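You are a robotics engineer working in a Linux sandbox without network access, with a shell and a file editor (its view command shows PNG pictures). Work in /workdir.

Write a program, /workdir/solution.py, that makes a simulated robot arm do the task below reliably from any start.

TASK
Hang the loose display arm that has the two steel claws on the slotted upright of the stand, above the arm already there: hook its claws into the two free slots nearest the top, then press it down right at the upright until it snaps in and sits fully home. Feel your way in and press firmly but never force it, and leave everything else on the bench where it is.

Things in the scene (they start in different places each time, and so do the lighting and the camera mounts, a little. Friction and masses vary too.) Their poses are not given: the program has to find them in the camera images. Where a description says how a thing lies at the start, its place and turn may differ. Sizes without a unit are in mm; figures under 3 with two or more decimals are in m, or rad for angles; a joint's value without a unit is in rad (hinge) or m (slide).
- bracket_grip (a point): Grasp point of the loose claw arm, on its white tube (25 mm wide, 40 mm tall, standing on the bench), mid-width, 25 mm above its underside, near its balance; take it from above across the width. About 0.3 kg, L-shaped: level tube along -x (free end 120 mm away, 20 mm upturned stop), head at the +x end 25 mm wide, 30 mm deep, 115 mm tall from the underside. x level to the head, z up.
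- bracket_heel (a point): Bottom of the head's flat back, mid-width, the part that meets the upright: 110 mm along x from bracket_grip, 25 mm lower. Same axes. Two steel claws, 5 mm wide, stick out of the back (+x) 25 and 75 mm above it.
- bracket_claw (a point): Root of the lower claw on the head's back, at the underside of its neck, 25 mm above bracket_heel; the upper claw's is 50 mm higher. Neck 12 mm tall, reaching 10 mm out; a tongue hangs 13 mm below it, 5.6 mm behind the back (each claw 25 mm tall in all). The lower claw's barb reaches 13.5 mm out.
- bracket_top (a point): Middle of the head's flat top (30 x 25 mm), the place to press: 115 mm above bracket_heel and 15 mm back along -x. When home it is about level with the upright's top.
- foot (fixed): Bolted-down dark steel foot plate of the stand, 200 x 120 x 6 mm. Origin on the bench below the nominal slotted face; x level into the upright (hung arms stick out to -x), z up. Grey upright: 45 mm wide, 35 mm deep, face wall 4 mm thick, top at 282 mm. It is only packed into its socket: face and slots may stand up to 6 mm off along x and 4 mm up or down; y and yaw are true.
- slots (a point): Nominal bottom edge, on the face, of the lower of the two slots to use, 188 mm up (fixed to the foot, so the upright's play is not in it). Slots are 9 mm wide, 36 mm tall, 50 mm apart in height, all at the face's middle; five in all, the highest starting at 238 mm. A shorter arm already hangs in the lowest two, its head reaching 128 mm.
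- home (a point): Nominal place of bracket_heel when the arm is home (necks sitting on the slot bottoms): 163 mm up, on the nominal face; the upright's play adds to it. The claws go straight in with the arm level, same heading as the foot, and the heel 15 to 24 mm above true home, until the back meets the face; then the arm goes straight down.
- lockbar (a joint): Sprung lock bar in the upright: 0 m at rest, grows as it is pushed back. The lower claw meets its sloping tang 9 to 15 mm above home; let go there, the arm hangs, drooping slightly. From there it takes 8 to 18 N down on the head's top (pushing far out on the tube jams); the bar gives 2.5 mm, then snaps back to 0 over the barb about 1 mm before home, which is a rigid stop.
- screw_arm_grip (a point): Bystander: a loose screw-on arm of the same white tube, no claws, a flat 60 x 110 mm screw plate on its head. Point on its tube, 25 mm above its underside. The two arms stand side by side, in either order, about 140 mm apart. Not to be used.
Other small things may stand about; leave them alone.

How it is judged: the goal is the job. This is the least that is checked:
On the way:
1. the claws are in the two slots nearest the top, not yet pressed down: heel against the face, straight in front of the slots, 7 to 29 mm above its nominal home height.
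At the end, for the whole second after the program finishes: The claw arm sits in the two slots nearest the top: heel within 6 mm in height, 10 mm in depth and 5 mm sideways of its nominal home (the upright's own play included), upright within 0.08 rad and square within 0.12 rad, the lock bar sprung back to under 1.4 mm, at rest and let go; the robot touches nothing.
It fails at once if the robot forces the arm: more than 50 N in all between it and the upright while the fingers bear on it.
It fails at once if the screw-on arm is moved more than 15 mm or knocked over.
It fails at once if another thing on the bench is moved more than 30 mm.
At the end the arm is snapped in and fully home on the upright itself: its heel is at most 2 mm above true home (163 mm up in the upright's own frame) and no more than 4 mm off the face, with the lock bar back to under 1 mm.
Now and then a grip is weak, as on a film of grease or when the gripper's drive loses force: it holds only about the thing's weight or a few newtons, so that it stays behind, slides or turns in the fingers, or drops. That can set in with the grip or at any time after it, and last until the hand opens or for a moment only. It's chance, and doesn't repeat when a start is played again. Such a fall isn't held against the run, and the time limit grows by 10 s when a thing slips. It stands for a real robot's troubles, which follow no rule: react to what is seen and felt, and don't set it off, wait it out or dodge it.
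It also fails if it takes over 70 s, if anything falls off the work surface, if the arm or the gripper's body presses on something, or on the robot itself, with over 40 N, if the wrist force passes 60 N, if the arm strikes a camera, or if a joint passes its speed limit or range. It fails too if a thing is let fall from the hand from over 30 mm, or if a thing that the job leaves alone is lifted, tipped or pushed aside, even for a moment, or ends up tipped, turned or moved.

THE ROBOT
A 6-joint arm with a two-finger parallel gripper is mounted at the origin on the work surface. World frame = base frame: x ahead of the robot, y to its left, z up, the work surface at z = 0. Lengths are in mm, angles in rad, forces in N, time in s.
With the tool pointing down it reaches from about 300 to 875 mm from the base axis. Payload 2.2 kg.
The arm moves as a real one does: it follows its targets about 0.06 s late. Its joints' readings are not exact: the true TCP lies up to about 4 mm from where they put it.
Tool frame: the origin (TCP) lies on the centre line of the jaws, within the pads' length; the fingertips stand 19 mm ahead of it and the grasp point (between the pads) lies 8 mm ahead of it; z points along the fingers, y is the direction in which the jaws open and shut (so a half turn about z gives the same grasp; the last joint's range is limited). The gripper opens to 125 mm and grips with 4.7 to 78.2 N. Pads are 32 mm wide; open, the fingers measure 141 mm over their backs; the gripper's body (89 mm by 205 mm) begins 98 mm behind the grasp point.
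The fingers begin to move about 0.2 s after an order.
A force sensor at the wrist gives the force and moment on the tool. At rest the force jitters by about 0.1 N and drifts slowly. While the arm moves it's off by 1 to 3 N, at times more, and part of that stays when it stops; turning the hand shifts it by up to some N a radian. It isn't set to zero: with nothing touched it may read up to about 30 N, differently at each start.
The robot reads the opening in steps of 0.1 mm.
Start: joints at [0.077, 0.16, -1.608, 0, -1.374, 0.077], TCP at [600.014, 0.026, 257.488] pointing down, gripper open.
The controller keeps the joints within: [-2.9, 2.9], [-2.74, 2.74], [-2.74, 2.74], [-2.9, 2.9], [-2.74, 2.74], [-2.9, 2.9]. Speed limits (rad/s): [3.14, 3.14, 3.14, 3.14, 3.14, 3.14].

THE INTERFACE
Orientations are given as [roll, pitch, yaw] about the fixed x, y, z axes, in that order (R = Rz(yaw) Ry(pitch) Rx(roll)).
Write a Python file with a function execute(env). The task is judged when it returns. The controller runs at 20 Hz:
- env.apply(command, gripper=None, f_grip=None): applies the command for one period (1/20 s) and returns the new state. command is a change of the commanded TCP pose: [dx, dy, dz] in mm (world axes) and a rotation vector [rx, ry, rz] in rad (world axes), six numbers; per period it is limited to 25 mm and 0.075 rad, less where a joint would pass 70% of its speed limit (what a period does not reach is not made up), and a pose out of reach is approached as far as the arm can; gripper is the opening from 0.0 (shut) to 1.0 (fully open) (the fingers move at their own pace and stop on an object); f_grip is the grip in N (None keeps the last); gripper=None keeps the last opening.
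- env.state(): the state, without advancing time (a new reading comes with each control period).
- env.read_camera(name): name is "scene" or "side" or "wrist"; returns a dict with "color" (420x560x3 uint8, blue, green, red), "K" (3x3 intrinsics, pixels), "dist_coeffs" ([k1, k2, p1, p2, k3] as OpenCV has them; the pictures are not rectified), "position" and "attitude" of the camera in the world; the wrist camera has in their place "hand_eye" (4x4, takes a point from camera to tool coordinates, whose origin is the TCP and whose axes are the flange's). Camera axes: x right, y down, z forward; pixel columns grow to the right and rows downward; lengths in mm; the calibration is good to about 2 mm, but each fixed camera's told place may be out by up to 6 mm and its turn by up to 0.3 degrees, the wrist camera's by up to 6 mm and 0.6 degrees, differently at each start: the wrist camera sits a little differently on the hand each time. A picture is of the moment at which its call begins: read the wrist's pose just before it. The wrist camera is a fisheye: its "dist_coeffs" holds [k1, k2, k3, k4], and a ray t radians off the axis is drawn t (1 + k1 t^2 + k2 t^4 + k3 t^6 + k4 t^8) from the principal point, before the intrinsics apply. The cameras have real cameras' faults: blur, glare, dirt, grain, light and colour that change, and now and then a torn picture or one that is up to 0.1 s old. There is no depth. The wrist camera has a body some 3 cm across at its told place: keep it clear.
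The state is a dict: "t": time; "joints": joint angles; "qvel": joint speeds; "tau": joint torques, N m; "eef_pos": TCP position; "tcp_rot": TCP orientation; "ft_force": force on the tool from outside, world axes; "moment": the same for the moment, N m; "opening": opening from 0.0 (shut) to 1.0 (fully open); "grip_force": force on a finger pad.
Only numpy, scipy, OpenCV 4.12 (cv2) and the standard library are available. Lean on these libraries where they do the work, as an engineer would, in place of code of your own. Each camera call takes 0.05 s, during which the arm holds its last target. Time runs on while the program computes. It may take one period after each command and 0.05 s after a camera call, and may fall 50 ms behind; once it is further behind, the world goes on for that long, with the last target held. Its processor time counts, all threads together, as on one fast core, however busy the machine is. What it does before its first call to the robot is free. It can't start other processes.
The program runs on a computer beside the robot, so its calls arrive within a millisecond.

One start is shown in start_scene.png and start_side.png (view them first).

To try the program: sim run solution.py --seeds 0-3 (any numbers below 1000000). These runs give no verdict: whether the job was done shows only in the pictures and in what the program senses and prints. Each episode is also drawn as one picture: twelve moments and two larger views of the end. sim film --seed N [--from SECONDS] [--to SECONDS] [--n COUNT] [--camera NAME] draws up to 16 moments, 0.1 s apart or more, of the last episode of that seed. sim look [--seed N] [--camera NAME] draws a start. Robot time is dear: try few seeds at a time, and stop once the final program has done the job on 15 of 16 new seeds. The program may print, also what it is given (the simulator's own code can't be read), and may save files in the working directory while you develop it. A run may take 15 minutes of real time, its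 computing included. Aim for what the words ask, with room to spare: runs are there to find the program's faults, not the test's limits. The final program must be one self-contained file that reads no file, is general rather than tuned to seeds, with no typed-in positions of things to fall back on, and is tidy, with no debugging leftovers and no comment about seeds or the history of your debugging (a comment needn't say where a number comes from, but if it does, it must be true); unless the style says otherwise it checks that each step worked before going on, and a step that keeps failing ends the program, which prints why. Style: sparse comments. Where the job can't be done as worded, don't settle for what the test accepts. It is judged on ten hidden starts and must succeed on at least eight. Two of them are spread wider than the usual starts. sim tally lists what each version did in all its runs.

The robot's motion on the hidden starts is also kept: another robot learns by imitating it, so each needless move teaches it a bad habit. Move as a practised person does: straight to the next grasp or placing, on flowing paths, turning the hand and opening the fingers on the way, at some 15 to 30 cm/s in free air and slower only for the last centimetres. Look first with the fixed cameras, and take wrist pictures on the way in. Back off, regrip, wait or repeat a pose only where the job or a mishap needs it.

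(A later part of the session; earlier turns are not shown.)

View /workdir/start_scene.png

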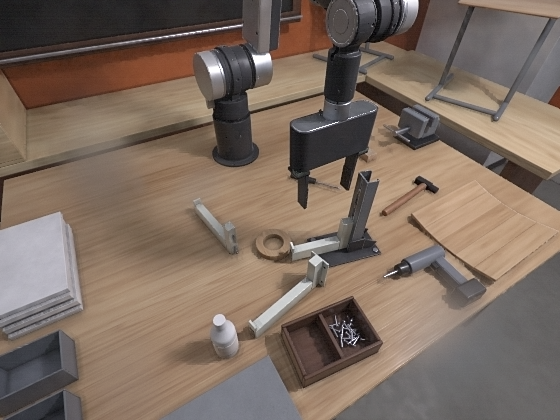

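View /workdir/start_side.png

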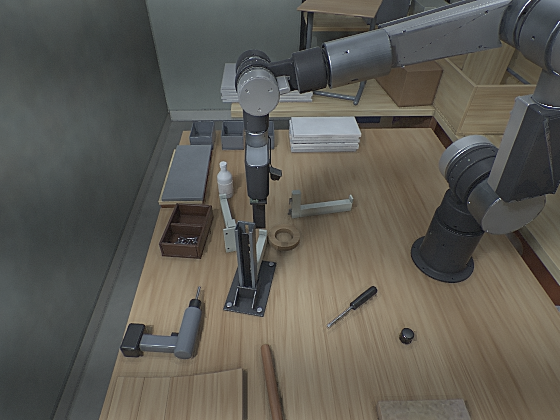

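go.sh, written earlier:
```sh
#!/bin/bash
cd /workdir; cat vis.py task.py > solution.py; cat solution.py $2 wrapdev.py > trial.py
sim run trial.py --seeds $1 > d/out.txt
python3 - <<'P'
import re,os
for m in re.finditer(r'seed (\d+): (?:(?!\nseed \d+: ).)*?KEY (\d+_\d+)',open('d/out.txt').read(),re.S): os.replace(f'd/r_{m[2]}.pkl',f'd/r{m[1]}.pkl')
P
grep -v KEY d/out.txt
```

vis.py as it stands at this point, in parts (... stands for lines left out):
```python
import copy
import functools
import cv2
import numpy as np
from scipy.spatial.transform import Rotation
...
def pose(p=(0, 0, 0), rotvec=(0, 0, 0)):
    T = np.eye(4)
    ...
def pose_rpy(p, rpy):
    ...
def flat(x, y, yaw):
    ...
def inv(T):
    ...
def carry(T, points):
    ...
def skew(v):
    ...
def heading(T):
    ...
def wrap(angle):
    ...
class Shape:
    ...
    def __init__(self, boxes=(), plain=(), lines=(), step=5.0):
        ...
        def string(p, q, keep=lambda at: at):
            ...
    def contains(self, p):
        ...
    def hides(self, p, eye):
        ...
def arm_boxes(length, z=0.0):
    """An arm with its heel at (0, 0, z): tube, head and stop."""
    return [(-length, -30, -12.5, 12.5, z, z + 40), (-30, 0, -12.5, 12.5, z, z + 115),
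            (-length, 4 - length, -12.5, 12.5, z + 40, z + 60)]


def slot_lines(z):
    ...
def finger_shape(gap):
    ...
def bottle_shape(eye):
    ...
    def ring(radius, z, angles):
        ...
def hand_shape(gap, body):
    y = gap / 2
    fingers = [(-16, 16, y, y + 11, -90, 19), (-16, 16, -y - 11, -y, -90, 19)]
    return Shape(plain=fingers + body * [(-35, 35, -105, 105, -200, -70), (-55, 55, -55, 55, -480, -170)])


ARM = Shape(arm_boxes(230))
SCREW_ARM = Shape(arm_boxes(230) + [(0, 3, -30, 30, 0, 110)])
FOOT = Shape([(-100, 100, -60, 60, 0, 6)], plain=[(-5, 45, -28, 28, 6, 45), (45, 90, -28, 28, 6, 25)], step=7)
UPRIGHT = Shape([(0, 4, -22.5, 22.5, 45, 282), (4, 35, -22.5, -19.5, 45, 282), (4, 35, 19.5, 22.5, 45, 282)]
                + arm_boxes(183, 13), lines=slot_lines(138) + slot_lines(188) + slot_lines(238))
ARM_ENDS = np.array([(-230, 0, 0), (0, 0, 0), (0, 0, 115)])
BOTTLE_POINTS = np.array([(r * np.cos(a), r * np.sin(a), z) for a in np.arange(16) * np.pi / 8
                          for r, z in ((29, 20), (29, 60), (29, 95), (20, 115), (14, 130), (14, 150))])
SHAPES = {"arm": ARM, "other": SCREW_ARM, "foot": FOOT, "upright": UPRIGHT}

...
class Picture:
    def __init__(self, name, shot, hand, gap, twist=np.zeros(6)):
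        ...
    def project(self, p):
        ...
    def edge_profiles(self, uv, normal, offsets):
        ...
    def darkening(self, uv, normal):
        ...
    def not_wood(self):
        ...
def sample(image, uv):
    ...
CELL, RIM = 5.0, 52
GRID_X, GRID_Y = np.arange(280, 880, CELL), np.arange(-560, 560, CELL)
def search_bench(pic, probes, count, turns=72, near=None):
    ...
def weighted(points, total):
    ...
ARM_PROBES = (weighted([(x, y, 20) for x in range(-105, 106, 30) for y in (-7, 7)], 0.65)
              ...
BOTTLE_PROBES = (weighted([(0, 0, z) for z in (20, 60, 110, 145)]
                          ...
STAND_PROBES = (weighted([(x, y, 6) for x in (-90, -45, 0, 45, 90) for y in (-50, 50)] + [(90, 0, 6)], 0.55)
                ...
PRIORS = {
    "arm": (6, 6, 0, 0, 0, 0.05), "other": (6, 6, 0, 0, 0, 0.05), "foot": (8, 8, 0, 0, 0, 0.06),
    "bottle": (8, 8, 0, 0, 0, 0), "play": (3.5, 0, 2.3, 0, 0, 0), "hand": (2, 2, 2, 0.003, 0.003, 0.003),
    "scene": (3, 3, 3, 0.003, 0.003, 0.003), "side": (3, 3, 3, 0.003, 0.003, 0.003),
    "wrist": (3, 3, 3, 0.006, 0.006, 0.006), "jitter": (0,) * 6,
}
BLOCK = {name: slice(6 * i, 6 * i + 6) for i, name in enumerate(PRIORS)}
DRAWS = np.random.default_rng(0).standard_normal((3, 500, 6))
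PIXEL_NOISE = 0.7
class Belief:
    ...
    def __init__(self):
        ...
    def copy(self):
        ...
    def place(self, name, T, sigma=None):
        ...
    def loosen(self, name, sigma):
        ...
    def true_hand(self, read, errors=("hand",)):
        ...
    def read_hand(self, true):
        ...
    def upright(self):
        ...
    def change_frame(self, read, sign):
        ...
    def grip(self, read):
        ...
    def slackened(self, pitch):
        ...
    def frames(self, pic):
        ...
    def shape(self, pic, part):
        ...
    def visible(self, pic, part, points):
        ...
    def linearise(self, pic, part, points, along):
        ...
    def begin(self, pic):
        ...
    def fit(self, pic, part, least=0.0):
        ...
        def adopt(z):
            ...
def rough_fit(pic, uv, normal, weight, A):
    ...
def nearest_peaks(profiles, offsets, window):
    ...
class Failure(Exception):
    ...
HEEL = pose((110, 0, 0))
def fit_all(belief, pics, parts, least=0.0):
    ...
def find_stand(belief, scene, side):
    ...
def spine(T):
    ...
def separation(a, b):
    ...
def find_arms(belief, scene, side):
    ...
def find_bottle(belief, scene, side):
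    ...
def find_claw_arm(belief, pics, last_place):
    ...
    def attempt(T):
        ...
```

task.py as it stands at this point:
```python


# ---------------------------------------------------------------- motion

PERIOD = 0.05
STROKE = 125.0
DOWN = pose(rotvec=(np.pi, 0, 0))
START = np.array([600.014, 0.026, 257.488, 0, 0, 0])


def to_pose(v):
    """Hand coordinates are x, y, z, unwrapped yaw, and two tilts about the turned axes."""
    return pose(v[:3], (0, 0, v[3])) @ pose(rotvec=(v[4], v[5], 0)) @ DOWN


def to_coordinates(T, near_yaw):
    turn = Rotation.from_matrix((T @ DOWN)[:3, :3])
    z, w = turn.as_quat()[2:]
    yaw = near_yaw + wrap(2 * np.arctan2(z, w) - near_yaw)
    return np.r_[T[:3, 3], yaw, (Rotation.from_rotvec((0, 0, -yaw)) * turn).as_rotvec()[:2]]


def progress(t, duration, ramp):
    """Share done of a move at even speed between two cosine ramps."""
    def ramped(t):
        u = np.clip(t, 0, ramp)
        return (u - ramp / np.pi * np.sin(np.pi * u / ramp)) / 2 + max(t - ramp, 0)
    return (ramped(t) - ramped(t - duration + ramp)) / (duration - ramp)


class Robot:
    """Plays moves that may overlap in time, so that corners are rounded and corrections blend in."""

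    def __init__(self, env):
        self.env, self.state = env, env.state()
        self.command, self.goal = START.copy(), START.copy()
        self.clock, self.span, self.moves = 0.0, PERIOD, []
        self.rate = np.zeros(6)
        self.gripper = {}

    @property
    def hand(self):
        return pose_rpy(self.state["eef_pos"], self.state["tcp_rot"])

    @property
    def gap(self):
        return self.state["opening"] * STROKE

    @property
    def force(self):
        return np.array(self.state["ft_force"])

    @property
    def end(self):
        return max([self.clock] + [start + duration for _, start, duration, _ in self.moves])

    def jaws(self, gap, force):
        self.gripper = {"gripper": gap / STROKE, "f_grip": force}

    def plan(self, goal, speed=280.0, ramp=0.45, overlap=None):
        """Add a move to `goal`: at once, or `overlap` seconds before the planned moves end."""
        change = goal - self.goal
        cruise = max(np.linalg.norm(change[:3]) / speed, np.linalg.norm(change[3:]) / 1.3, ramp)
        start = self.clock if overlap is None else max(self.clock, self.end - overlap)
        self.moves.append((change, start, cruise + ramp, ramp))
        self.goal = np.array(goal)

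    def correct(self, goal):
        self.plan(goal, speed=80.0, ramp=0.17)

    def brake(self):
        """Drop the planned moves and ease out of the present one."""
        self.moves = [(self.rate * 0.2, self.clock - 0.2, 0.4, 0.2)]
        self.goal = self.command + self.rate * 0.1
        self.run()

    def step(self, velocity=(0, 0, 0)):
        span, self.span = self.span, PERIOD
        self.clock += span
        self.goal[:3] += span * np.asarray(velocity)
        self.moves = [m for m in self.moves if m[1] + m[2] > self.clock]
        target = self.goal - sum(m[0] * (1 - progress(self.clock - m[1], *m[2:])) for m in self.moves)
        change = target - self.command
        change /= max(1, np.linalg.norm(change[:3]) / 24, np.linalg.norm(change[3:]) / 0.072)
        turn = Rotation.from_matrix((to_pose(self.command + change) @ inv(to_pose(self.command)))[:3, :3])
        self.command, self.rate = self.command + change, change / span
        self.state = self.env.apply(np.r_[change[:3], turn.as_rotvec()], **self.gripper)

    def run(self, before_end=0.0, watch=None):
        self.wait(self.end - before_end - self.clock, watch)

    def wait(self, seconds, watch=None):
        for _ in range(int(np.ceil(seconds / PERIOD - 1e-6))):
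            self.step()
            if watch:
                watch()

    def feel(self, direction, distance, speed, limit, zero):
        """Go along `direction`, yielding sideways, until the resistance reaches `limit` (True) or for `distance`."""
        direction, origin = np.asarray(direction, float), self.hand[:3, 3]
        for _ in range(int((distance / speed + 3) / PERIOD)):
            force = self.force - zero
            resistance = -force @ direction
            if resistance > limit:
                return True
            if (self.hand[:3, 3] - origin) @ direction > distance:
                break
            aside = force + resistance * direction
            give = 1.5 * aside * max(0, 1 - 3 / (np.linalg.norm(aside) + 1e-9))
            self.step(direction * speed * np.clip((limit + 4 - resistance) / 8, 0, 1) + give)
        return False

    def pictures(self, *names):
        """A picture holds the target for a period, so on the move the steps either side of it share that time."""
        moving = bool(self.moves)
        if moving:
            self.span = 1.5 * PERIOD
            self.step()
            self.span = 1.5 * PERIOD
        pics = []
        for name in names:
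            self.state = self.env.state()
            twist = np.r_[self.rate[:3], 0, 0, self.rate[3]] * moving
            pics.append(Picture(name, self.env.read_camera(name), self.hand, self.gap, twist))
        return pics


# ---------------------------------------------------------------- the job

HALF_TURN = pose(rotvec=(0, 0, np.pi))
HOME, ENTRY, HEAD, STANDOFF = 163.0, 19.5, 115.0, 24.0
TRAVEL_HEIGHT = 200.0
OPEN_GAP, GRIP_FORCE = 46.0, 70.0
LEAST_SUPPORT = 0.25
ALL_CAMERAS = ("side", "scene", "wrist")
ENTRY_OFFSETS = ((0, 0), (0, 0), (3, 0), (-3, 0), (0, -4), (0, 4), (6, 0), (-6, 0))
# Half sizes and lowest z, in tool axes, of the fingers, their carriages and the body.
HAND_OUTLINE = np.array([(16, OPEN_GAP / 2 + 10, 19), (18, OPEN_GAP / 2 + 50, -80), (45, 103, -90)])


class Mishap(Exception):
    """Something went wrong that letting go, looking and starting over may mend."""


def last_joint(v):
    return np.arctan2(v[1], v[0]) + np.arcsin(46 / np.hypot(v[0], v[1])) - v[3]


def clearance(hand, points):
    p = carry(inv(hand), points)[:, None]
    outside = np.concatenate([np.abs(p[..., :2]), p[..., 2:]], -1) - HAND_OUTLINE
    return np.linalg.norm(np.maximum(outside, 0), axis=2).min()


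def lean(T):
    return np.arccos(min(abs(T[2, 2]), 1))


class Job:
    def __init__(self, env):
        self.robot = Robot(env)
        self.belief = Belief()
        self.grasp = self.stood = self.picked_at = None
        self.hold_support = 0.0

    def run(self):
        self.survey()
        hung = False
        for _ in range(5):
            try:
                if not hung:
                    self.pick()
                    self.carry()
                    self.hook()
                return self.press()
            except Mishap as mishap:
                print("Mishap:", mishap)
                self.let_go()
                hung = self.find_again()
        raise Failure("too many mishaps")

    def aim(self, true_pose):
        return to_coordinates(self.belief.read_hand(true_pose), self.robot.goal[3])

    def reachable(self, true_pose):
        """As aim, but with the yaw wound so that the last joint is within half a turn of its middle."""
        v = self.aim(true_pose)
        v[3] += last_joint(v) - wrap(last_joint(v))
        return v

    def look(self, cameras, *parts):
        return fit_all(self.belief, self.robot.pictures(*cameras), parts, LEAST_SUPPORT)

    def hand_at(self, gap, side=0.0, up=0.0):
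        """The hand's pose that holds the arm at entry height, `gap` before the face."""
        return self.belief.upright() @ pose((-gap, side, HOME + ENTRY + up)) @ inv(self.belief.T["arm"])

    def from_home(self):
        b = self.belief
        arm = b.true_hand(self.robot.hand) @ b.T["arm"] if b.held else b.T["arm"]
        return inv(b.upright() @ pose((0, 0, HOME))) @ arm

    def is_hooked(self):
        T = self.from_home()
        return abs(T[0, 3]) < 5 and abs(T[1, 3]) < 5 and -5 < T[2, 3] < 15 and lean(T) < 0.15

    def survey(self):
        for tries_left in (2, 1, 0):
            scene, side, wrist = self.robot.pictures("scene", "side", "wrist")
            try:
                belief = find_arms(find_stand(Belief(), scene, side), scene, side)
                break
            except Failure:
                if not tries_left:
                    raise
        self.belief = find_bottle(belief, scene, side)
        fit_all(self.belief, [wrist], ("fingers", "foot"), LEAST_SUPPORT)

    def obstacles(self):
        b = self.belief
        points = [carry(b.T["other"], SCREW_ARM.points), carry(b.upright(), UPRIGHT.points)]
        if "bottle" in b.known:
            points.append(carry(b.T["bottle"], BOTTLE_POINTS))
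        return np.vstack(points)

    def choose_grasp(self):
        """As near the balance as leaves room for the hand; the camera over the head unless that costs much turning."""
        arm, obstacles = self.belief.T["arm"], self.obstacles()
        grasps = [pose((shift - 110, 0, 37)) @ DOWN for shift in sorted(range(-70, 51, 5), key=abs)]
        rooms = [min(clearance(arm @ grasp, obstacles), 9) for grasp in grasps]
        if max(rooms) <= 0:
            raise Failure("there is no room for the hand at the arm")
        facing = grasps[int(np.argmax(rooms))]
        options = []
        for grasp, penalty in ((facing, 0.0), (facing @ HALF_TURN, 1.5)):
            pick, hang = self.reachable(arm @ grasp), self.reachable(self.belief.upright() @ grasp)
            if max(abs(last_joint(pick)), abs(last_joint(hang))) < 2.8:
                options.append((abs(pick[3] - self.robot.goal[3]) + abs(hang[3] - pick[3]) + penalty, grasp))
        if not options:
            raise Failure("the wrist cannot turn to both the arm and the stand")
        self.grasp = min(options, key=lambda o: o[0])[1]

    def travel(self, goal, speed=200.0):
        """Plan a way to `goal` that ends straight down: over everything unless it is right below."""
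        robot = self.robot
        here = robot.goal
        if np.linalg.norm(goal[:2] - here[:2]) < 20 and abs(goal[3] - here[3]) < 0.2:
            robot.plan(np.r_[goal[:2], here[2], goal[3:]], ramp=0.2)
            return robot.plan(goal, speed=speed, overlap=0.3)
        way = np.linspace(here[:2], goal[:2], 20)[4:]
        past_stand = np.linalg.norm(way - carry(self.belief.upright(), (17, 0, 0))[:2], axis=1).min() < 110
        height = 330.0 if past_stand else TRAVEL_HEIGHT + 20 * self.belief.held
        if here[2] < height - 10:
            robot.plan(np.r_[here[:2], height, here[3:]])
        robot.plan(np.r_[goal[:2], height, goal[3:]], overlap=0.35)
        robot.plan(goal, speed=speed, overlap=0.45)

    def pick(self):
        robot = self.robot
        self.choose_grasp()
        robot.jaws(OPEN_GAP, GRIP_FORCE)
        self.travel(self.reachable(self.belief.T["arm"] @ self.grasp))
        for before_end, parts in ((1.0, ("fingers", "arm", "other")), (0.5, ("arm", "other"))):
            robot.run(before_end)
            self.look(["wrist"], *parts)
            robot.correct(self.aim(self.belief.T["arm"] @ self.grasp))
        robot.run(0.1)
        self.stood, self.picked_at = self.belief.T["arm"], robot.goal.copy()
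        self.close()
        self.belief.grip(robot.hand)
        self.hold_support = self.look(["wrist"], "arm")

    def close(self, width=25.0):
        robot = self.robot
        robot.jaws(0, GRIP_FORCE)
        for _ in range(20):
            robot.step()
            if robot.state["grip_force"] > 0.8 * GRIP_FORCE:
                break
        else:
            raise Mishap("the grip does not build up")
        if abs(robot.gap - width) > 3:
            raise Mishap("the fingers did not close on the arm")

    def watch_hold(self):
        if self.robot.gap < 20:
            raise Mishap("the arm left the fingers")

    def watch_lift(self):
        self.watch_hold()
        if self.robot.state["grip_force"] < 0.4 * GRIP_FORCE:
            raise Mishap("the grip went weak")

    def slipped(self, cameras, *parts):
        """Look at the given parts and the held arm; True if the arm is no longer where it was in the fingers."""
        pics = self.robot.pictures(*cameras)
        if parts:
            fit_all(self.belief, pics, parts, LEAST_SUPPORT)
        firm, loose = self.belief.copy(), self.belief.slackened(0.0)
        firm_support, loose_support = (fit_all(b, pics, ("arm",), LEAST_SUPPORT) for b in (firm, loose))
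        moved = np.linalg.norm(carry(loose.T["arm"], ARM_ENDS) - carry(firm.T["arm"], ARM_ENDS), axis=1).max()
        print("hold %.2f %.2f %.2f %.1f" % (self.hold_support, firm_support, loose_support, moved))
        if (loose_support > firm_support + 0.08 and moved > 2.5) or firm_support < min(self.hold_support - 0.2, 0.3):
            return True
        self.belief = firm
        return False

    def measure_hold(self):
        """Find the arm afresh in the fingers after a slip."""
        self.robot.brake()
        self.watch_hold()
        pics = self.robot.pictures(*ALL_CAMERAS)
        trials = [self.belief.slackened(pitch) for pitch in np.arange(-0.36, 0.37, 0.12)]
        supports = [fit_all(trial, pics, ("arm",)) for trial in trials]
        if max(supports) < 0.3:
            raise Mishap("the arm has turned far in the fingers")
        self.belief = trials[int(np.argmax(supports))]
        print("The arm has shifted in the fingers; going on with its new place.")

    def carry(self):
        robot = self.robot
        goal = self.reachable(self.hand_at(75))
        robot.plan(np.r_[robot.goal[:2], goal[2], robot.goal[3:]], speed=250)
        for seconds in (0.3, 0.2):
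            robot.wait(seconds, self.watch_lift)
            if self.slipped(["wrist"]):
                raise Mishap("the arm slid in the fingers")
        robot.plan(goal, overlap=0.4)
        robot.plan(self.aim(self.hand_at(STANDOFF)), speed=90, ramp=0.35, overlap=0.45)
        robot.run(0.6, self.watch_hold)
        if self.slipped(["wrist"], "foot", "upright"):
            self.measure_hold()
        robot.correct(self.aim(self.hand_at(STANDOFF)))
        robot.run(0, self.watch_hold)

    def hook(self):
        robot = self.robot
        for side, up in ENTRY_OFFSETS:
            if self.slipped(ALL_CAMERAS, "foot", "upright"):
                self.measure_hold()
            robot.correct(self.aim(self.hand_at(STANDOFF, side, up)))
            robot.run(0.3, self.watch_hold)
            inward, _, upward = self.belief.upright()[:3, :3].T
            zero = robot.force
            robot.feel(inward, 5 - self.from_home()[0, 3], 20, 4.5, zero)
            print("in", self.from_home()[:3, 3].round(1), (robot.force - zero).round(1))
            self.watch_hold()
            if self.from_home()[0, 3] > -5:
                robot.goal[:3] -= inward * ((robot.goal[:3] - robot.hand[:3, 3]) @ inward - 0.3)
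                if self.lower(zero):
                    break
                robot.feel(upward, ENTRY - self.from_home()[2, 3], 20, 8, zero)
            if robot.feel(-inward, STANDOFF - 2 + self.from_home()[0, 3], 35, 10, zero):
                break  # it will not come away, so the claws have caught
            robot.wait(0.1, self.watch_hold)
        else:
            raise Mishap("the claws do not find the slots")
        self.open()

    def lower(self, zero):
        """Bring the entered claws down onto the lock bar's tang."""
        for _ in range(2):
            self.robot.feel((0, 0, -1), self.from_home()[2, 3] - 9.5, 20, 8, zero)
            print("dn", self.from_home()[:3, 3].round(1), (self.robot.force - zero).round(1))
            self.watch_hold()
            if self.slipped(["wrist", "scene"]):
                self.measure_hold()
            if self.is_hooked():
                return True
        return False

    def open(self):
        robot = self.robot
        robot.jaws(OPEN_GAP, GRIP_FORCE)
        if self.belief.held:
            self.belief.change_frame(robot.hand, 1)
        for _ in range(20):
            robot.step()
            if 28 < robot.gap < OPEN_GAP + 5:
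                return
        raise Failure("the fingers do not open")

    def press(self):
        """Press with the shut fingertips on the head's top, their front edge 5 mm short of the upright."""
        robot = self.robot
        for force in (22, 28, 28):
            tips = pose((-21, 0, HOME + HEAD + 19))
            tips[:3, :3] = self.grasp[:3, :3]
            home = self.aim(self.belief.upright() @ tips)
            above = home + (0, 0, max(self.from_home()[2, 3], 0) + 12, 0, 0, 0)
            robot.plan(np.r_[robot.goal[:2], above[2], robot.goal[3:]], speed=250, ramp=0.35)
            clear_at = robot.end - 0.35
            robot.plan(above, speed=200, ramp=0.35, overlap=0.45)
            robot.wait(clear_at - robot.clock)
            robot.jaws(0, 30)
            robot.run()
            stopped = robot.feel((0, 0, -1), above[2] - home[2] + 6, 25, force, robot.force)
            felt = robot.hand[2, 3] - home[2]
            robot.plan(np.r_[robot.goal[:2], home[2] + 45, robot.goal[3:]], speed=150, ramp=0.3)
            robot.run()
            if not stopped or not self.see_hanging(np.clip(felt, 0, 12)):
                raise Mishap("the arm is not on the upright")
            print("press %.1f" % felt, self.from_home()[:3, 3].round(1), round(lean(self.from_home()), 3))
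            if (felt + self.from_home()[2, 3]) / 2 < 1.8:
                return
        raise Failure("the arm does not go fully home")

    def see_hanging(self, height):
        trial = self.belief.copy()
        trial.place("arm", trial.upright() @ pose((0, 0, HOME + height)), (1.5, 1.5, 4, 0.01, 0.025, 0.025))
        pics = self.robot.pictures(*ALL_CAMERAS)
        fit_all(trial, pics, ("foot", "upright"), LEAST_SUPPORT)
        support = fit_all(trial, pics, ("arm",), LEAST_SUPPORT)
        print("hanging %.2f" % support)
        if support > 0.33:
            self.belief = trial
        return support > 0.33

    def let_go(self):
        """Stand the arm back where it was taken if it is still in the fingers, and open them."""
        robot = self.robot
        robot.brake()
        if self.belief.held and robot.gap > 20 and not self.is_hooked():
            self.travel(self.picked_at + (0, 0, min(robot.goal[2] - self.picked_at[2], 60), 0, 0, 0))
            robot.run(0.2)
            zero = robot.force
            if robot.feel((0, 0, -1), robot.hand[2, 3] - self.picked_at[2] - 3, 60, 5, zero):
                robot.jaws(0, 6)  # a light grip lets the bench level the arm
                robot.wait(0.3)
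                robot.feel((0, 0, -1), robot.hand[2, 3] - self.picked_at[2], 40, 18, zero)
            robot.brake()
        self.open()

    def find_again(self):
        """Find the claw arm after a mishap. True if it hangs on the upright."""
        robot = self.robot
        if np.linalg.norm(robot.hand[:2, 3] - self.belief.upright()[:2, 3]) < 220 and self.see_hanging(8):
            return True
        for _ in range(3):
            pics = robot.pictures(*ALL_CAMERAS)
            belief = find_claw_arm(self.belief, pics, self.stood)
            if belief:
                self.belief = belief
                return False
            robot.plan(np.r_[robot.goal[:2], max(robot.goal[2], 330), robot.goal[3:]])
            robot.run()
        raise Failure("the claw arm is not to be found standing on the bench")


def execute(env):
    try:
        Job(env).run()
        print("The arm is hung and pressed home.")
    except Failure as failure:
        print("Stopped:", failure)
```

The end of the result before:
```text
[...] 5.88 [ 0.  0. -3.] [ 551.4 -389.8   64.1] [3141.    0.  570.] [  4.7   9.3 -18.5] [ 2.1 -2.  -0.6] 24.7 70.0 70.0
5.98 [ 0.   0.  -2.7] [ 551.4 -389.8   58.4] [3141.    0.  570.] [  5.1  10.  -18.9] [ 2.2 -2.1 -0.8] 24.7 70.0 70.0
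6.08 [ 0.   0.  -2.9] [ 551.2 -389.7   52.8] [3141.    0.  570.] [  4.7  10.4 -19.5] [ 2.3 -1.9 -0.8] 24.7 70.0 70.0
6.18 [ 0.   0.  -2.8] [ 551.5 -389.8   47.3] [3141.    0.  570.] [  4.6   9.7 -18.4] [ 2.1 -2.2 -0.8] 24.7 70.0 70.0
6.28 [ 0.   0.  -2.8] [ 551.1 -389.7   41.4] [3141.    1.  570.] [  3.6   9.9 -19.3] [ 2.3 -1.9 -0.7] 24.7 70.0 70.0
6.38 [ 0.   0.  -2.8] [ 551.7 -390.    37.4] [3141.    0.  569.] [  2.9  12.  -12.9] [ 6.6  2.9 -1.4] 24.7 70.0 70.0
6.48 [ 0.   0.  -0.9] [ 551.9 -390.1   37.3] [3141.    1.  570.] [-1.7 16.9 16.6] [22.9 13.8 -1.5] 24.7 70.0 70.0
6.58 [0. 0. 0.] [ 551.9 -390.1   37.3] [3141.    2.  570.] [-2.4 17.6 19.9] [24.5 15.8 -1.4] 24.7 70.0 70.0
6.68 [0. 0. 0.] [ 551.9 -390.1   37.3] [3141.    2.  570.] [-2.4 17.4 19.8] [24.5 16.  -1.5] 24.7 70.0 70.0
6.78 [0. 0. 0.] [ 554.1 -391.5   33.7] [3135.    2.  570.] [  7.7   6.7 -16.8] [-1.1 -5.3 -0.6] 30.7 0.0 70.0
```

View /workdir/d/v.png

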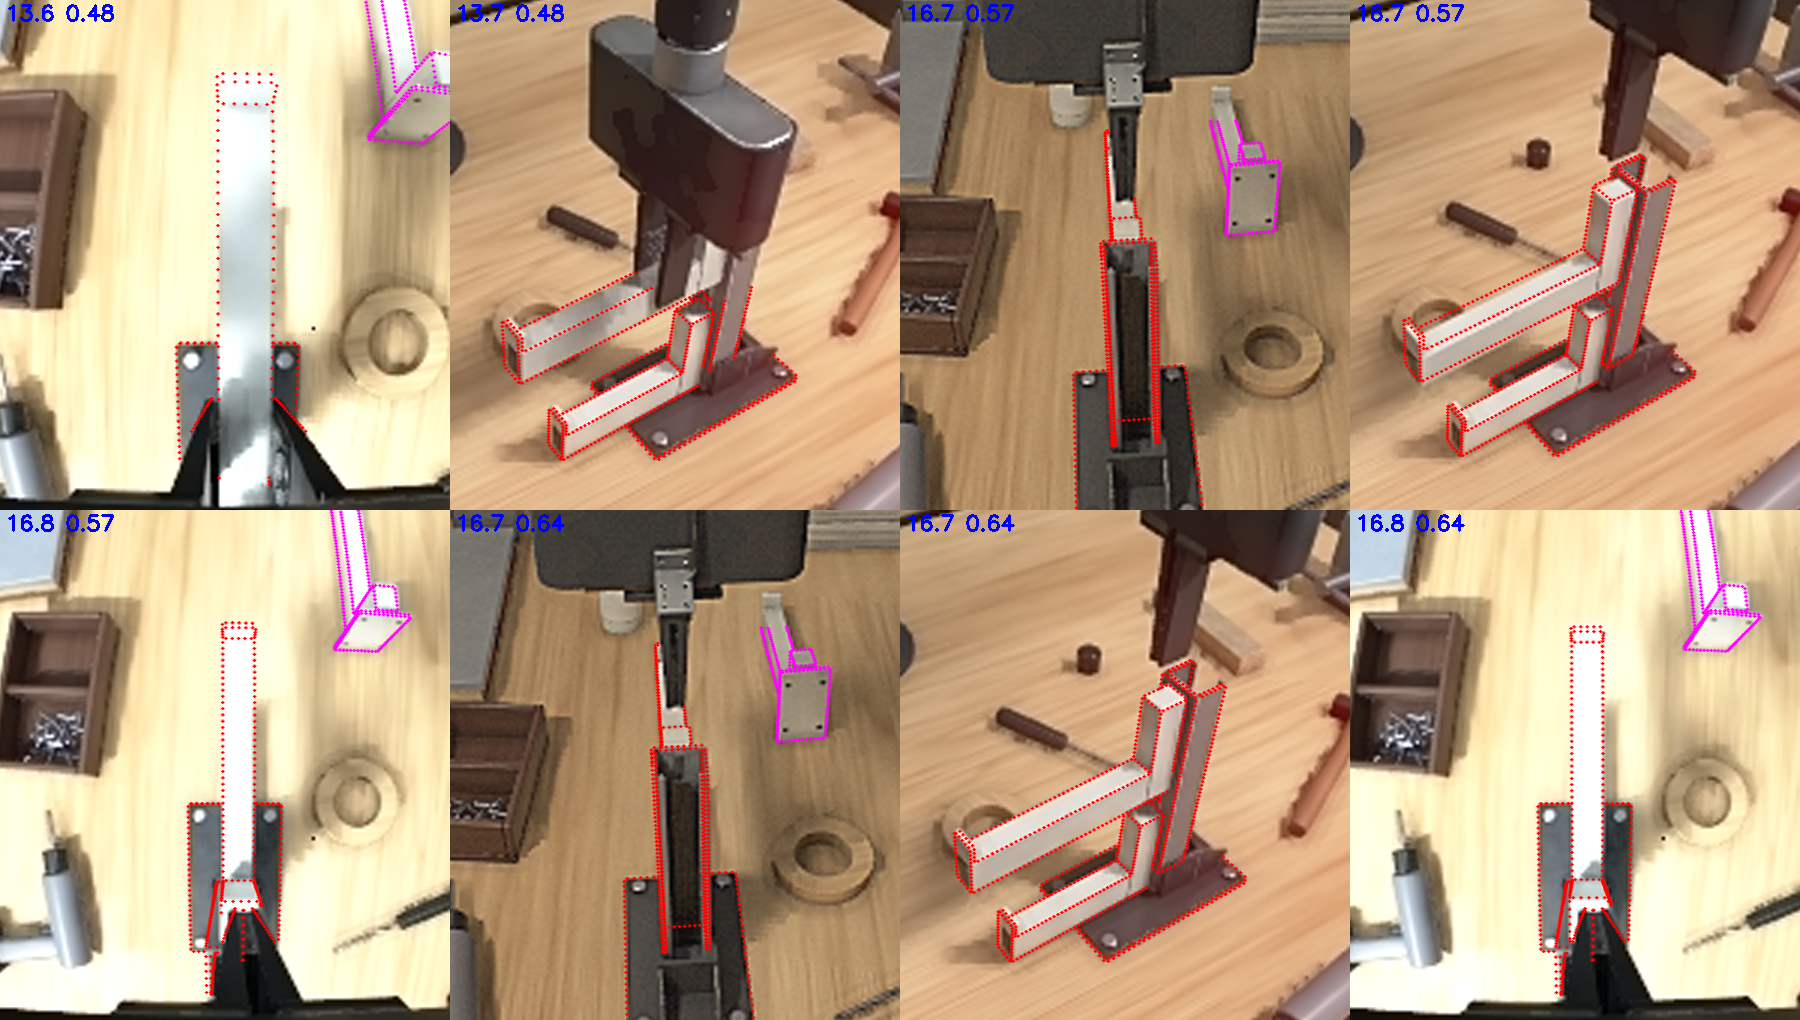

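```bash
cd /workdir; python3 - <<'E'
s=open('vis.py').read()
s=s.replace("(-length, 4 - length, -12.5, 12.5, z + 40, z + 60)]","(-length - 3, -length, -12.5, 12.5, z, z + 60)]").replace("arm_boxes(183","arm_boxes(180")
open('vis.py','w').write(s)
s=open('task.py').read()
def rep(a,b,new):
    global s
    i=s.index(a);j=s.index(b,i);s=s[:i]+new+s[j:]
s=s.replace('''(self.rate * 0.2, self.clock - 0.2, 0.4, 0.2)]
        self.goal = self.command + self.rate * 0.1
''','''(self.rate * 0.25, self.clock - 0.25, 0.5, 0.25)]
        self.goal = self.command + self.rate * 0.125
''')
s=s.replace('''        self.hold_support = self.look(["wrist"], "arm")\n''','').replace("        self.hold_support = 0.0\n","")
s=s.replace('''            if resistance > limit:
                return True
            if (self.hand[:3, 3] - origin) @ direction > distance:
                break
''','''            if resistance > limit or (self.hand[:3, 3] - origin) @ direction > distance:
                break
''').replace('''0, 1) + give)
        return False
''','''0, 1) + give)
        self.rate = np.zeros(6)
        return resistance > limit

    def ease(self, direction):
        """Take back what the target has run ahead of the hand along `direction`."""
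        self.goal[:3] -= direction * ((self.goal[:3] - self.hand[:3, 3]) @ direction)
''')
s=s.replace('''robot.goal[:3] -= inward * ((robot.goal[:3] - robot.hand[:3, 3]) @ inward - 0.3)''','robot.ease(inward)')
rep("    def slipped(","    def hook(",'''    def glance(self, *parts):
        """A wrist picture on the move. True if the arm seems to have shifted and the fixed cameras bear that out."""
        pics = self.robot.pictures("wrist")
        if parts:
            fit_all(self.belief, pics, parts, LEAST_SUPPORT)
        firm, loose = self.belief.copy(), self.belief.slackened(0.0)
        support = fit_all(firm, pics, ("arm",))
        gain = fit_all(loose, pics, ("arm",)) - support
        print("glance %.2f %.2f %.1f" % (support, gain, shift(firm, loose)))
        if support > 0.33 and (gain < 0.12 or shift(firm, loose) < 6):
            return False
        return self.check_hold(self.robot.pictures("scene", "side"))

    def check_hold(self, pics):
        """Refine the arm's place in the fingers. True if it has slid or turned there."""
        firm, loose = self.belief.copy(), self.belief.slackened(0.0)
        support = fit_all(firm, pics, ("arm",), LEAST_SUPPORT)
        trials = [loose] + [self.belief.slackened(p) for p in (-0.4, -0.26, -0.13, 0.13, 0.26, 0.4) if support < 0.42]
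        best, loose = max(((fit_all(t, pics, ("arm",), LEAST_SUPPORT), t) for t in trials), key=lambda t: t[0])
        print("hold %.2f %.2f %.1f" % (support, best, shift(firm, loose)))
        if max(best, support) < 0.28:
            raise Mishap("the arm has turned far in the fingers")
        slipped = best > support + 0.06 and shift(firm, loose) > 3
        self.belief = loose if slipped else firm
        if slipped:
            print("The arm has shifted in the fingers.")
        return slipped

    def carry(self):
        robot = self.robot
        goal = self.reachable(self.hand_at(75))
        robot.plan(np.r_[robot.goal[:2], goal[2], robot.goal[3:]], speed=250)
        robot.wait(0.35, self.watch_lift)
        if self.glance():
            raise Mishap("the arm does not stay firm in the fingers")
        robot.run(0.4, self.watch_lift)
        robot.plan(goal, overlap=0.4)
        robot.plan(self.aim(self.hand_at(STANDOFF)), speed=90, ramp=0.35, overlap=0.45)
        robot.run(0.65, self.watch_hold)
        if self.glance("foot", "upright"):
            robot.brake()
            robot.plan(self.aim(self.hand_at(STANDOFF + 8)), speed=90, ramp=0.35)
        else:
            robot.correct(self.aim(self.hand_at(STANDOFF)))
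        robot.run(0, self.watch_hold)

''')
s=s.replace('''            if self.slipped(ALL_CAMERAS, "foot", "upright"):
                self.measure_hold()
            robot.correct''','''            pics = robot.pictures(*ALL_CAMERAS)
            fit_all(self.belief, pics, ("foot", "upright"), LEAST_SUPPORT)
            self.check_hold(pics)
            robot.correct''').replace('''            if self.slipped(["wrist", "scene"]):
                self.measure_hold()
''','''            self.check_hold(self.robot.pictures("wrist", "scene"))
''')
s=s.replace('''def lean(T)''','''def shift(a, b):
    """How far two beliefs differ about the arm."""
    return np.linalg.norm(carry(a.T["arm"], ARM_ENDS) - carry(b.T["arm"], ARM_ENDS), axis=1).max()


def lean(T)''')
rep("            self.travel(self.picked_at","        self.open()",'''            down, rest = np.array([0, 0, -1.0]), self.picked_at[2]
            if robot.goal[2] > rest + 60:
                self.travel(self.picked_at + (0, 0, 55, 0, 0, 0))
                robot.run()
            zero = robot.force
            touched = robot.feel(down, robot.hand[2, 3] - rest - 10, 60, 6, zero)
            robot.jaws(0, 6)  # a light grip lets the bench level the arm
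            robot.wait(0.25 * touched)
            robot.feel(down, robot.hand[2, 3] - rest - 1, 25, 12, zero)
            robot.ease(down)
''')
open('task.py','w').write(s)
E
./go.sh 0,3-5 | grep -v drawn
```

```text
seed 0: ran (14.12 s, 0.33 s of it while the program computed)
  peaks (forces smoothed over 0.04 s; joint_speed as a share of its limit): {'wrist_N': 26.8, 'joint_speed': 0.57}
  printed:
    glance 0.41 -0.04 3.8
    glance 0.13 0.00 0.6
    hold 0.53 0.54 4.4
    hold 0.42 0.43 1.6
    in [ 0.4 -0.1 19.1] [-2.3 -6.2  2.5]
    dn [-0.4 -0.5  9.5] [-1.5 -4.5  5.2]
    hold 0.39 0.40 2.9
    hanging 0.48
    press -0.7 [ 0.2  0.1 -0.8] 0.018
    The arm is hung and pressed home.
seed 3: ran (13.06 s, 0.31 s of it while the program computed)
  peaks (forces smoothed over 0.04 s; joint_speed as a share of its limit): {'wrist_N': 26.89, 'joint_speed': 0.56}
  printed:
    glance 0.65 -0.02 5.3
    glance 0.44 0.02 3.4
    hold 0.50 0.54 6.3
    in [ 1.1  0.  19.5] [ 0.3 -5.8 -0.2]
    dn [-0.1 -0.7  9.6] [ 0.3 -5.   4.1]
    hold 0.48 0.49 1.7
    hanging 0.63
    press 0.9 [ 0.7 -0.1 -1.7] 0.021
    The arm is hung and pressed home.
seed 4: ran (14.11 s, 0.26 s of it while the program computed)
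  peaks (forces smoothed over 0.04 s; joint_speed as a share of its limit): {'wrist_N': 26.53, 'joint_speed': 0.49}
  printed:
    glance 0.61 0.05 5.1
    glance 0.62 -0.01 4.1
    hold 0.59 0.59 1.7
    in [-0.4  0.  19.2] [-1.8 -4.7  1.8]
    dn [-1.1 -0.4  9.8] [-1.7 -4.3  4.7]
    hold 0.60 0.62 1.7
    hanging 0.56
    press 0.8 [-0.2 -0.2 -0.7] 0.016
    The arm is hung and pressed home.
seed 5: ran (15.3 s, 0.3 s of it while the program computed)
  peaks (forces smoothed over 0.04 s; joint_speed as a share of its limit): {'wrist_N': 29.06, 'joint_speed': 0.39}
  printed:
    Mishap: the grip went weak
    again [0.59]
    glance 0.69 0.00 1.8
    glance 0.66 0.03 2.8
    hold 0.62 0.63 2.0
    in [-0.1  0.1 19.2] [-1.7 -6.8  3.3]
    dn [-0.3 -0.1  9.2] [-1.  -2.8  2.7]
    hold 0.66 0.65 1.2
    hanging 0.64
    press -0.2 [-0.  -0.5 -0.3] 0.026
    The arm is hung and pressed home.
4 run
```

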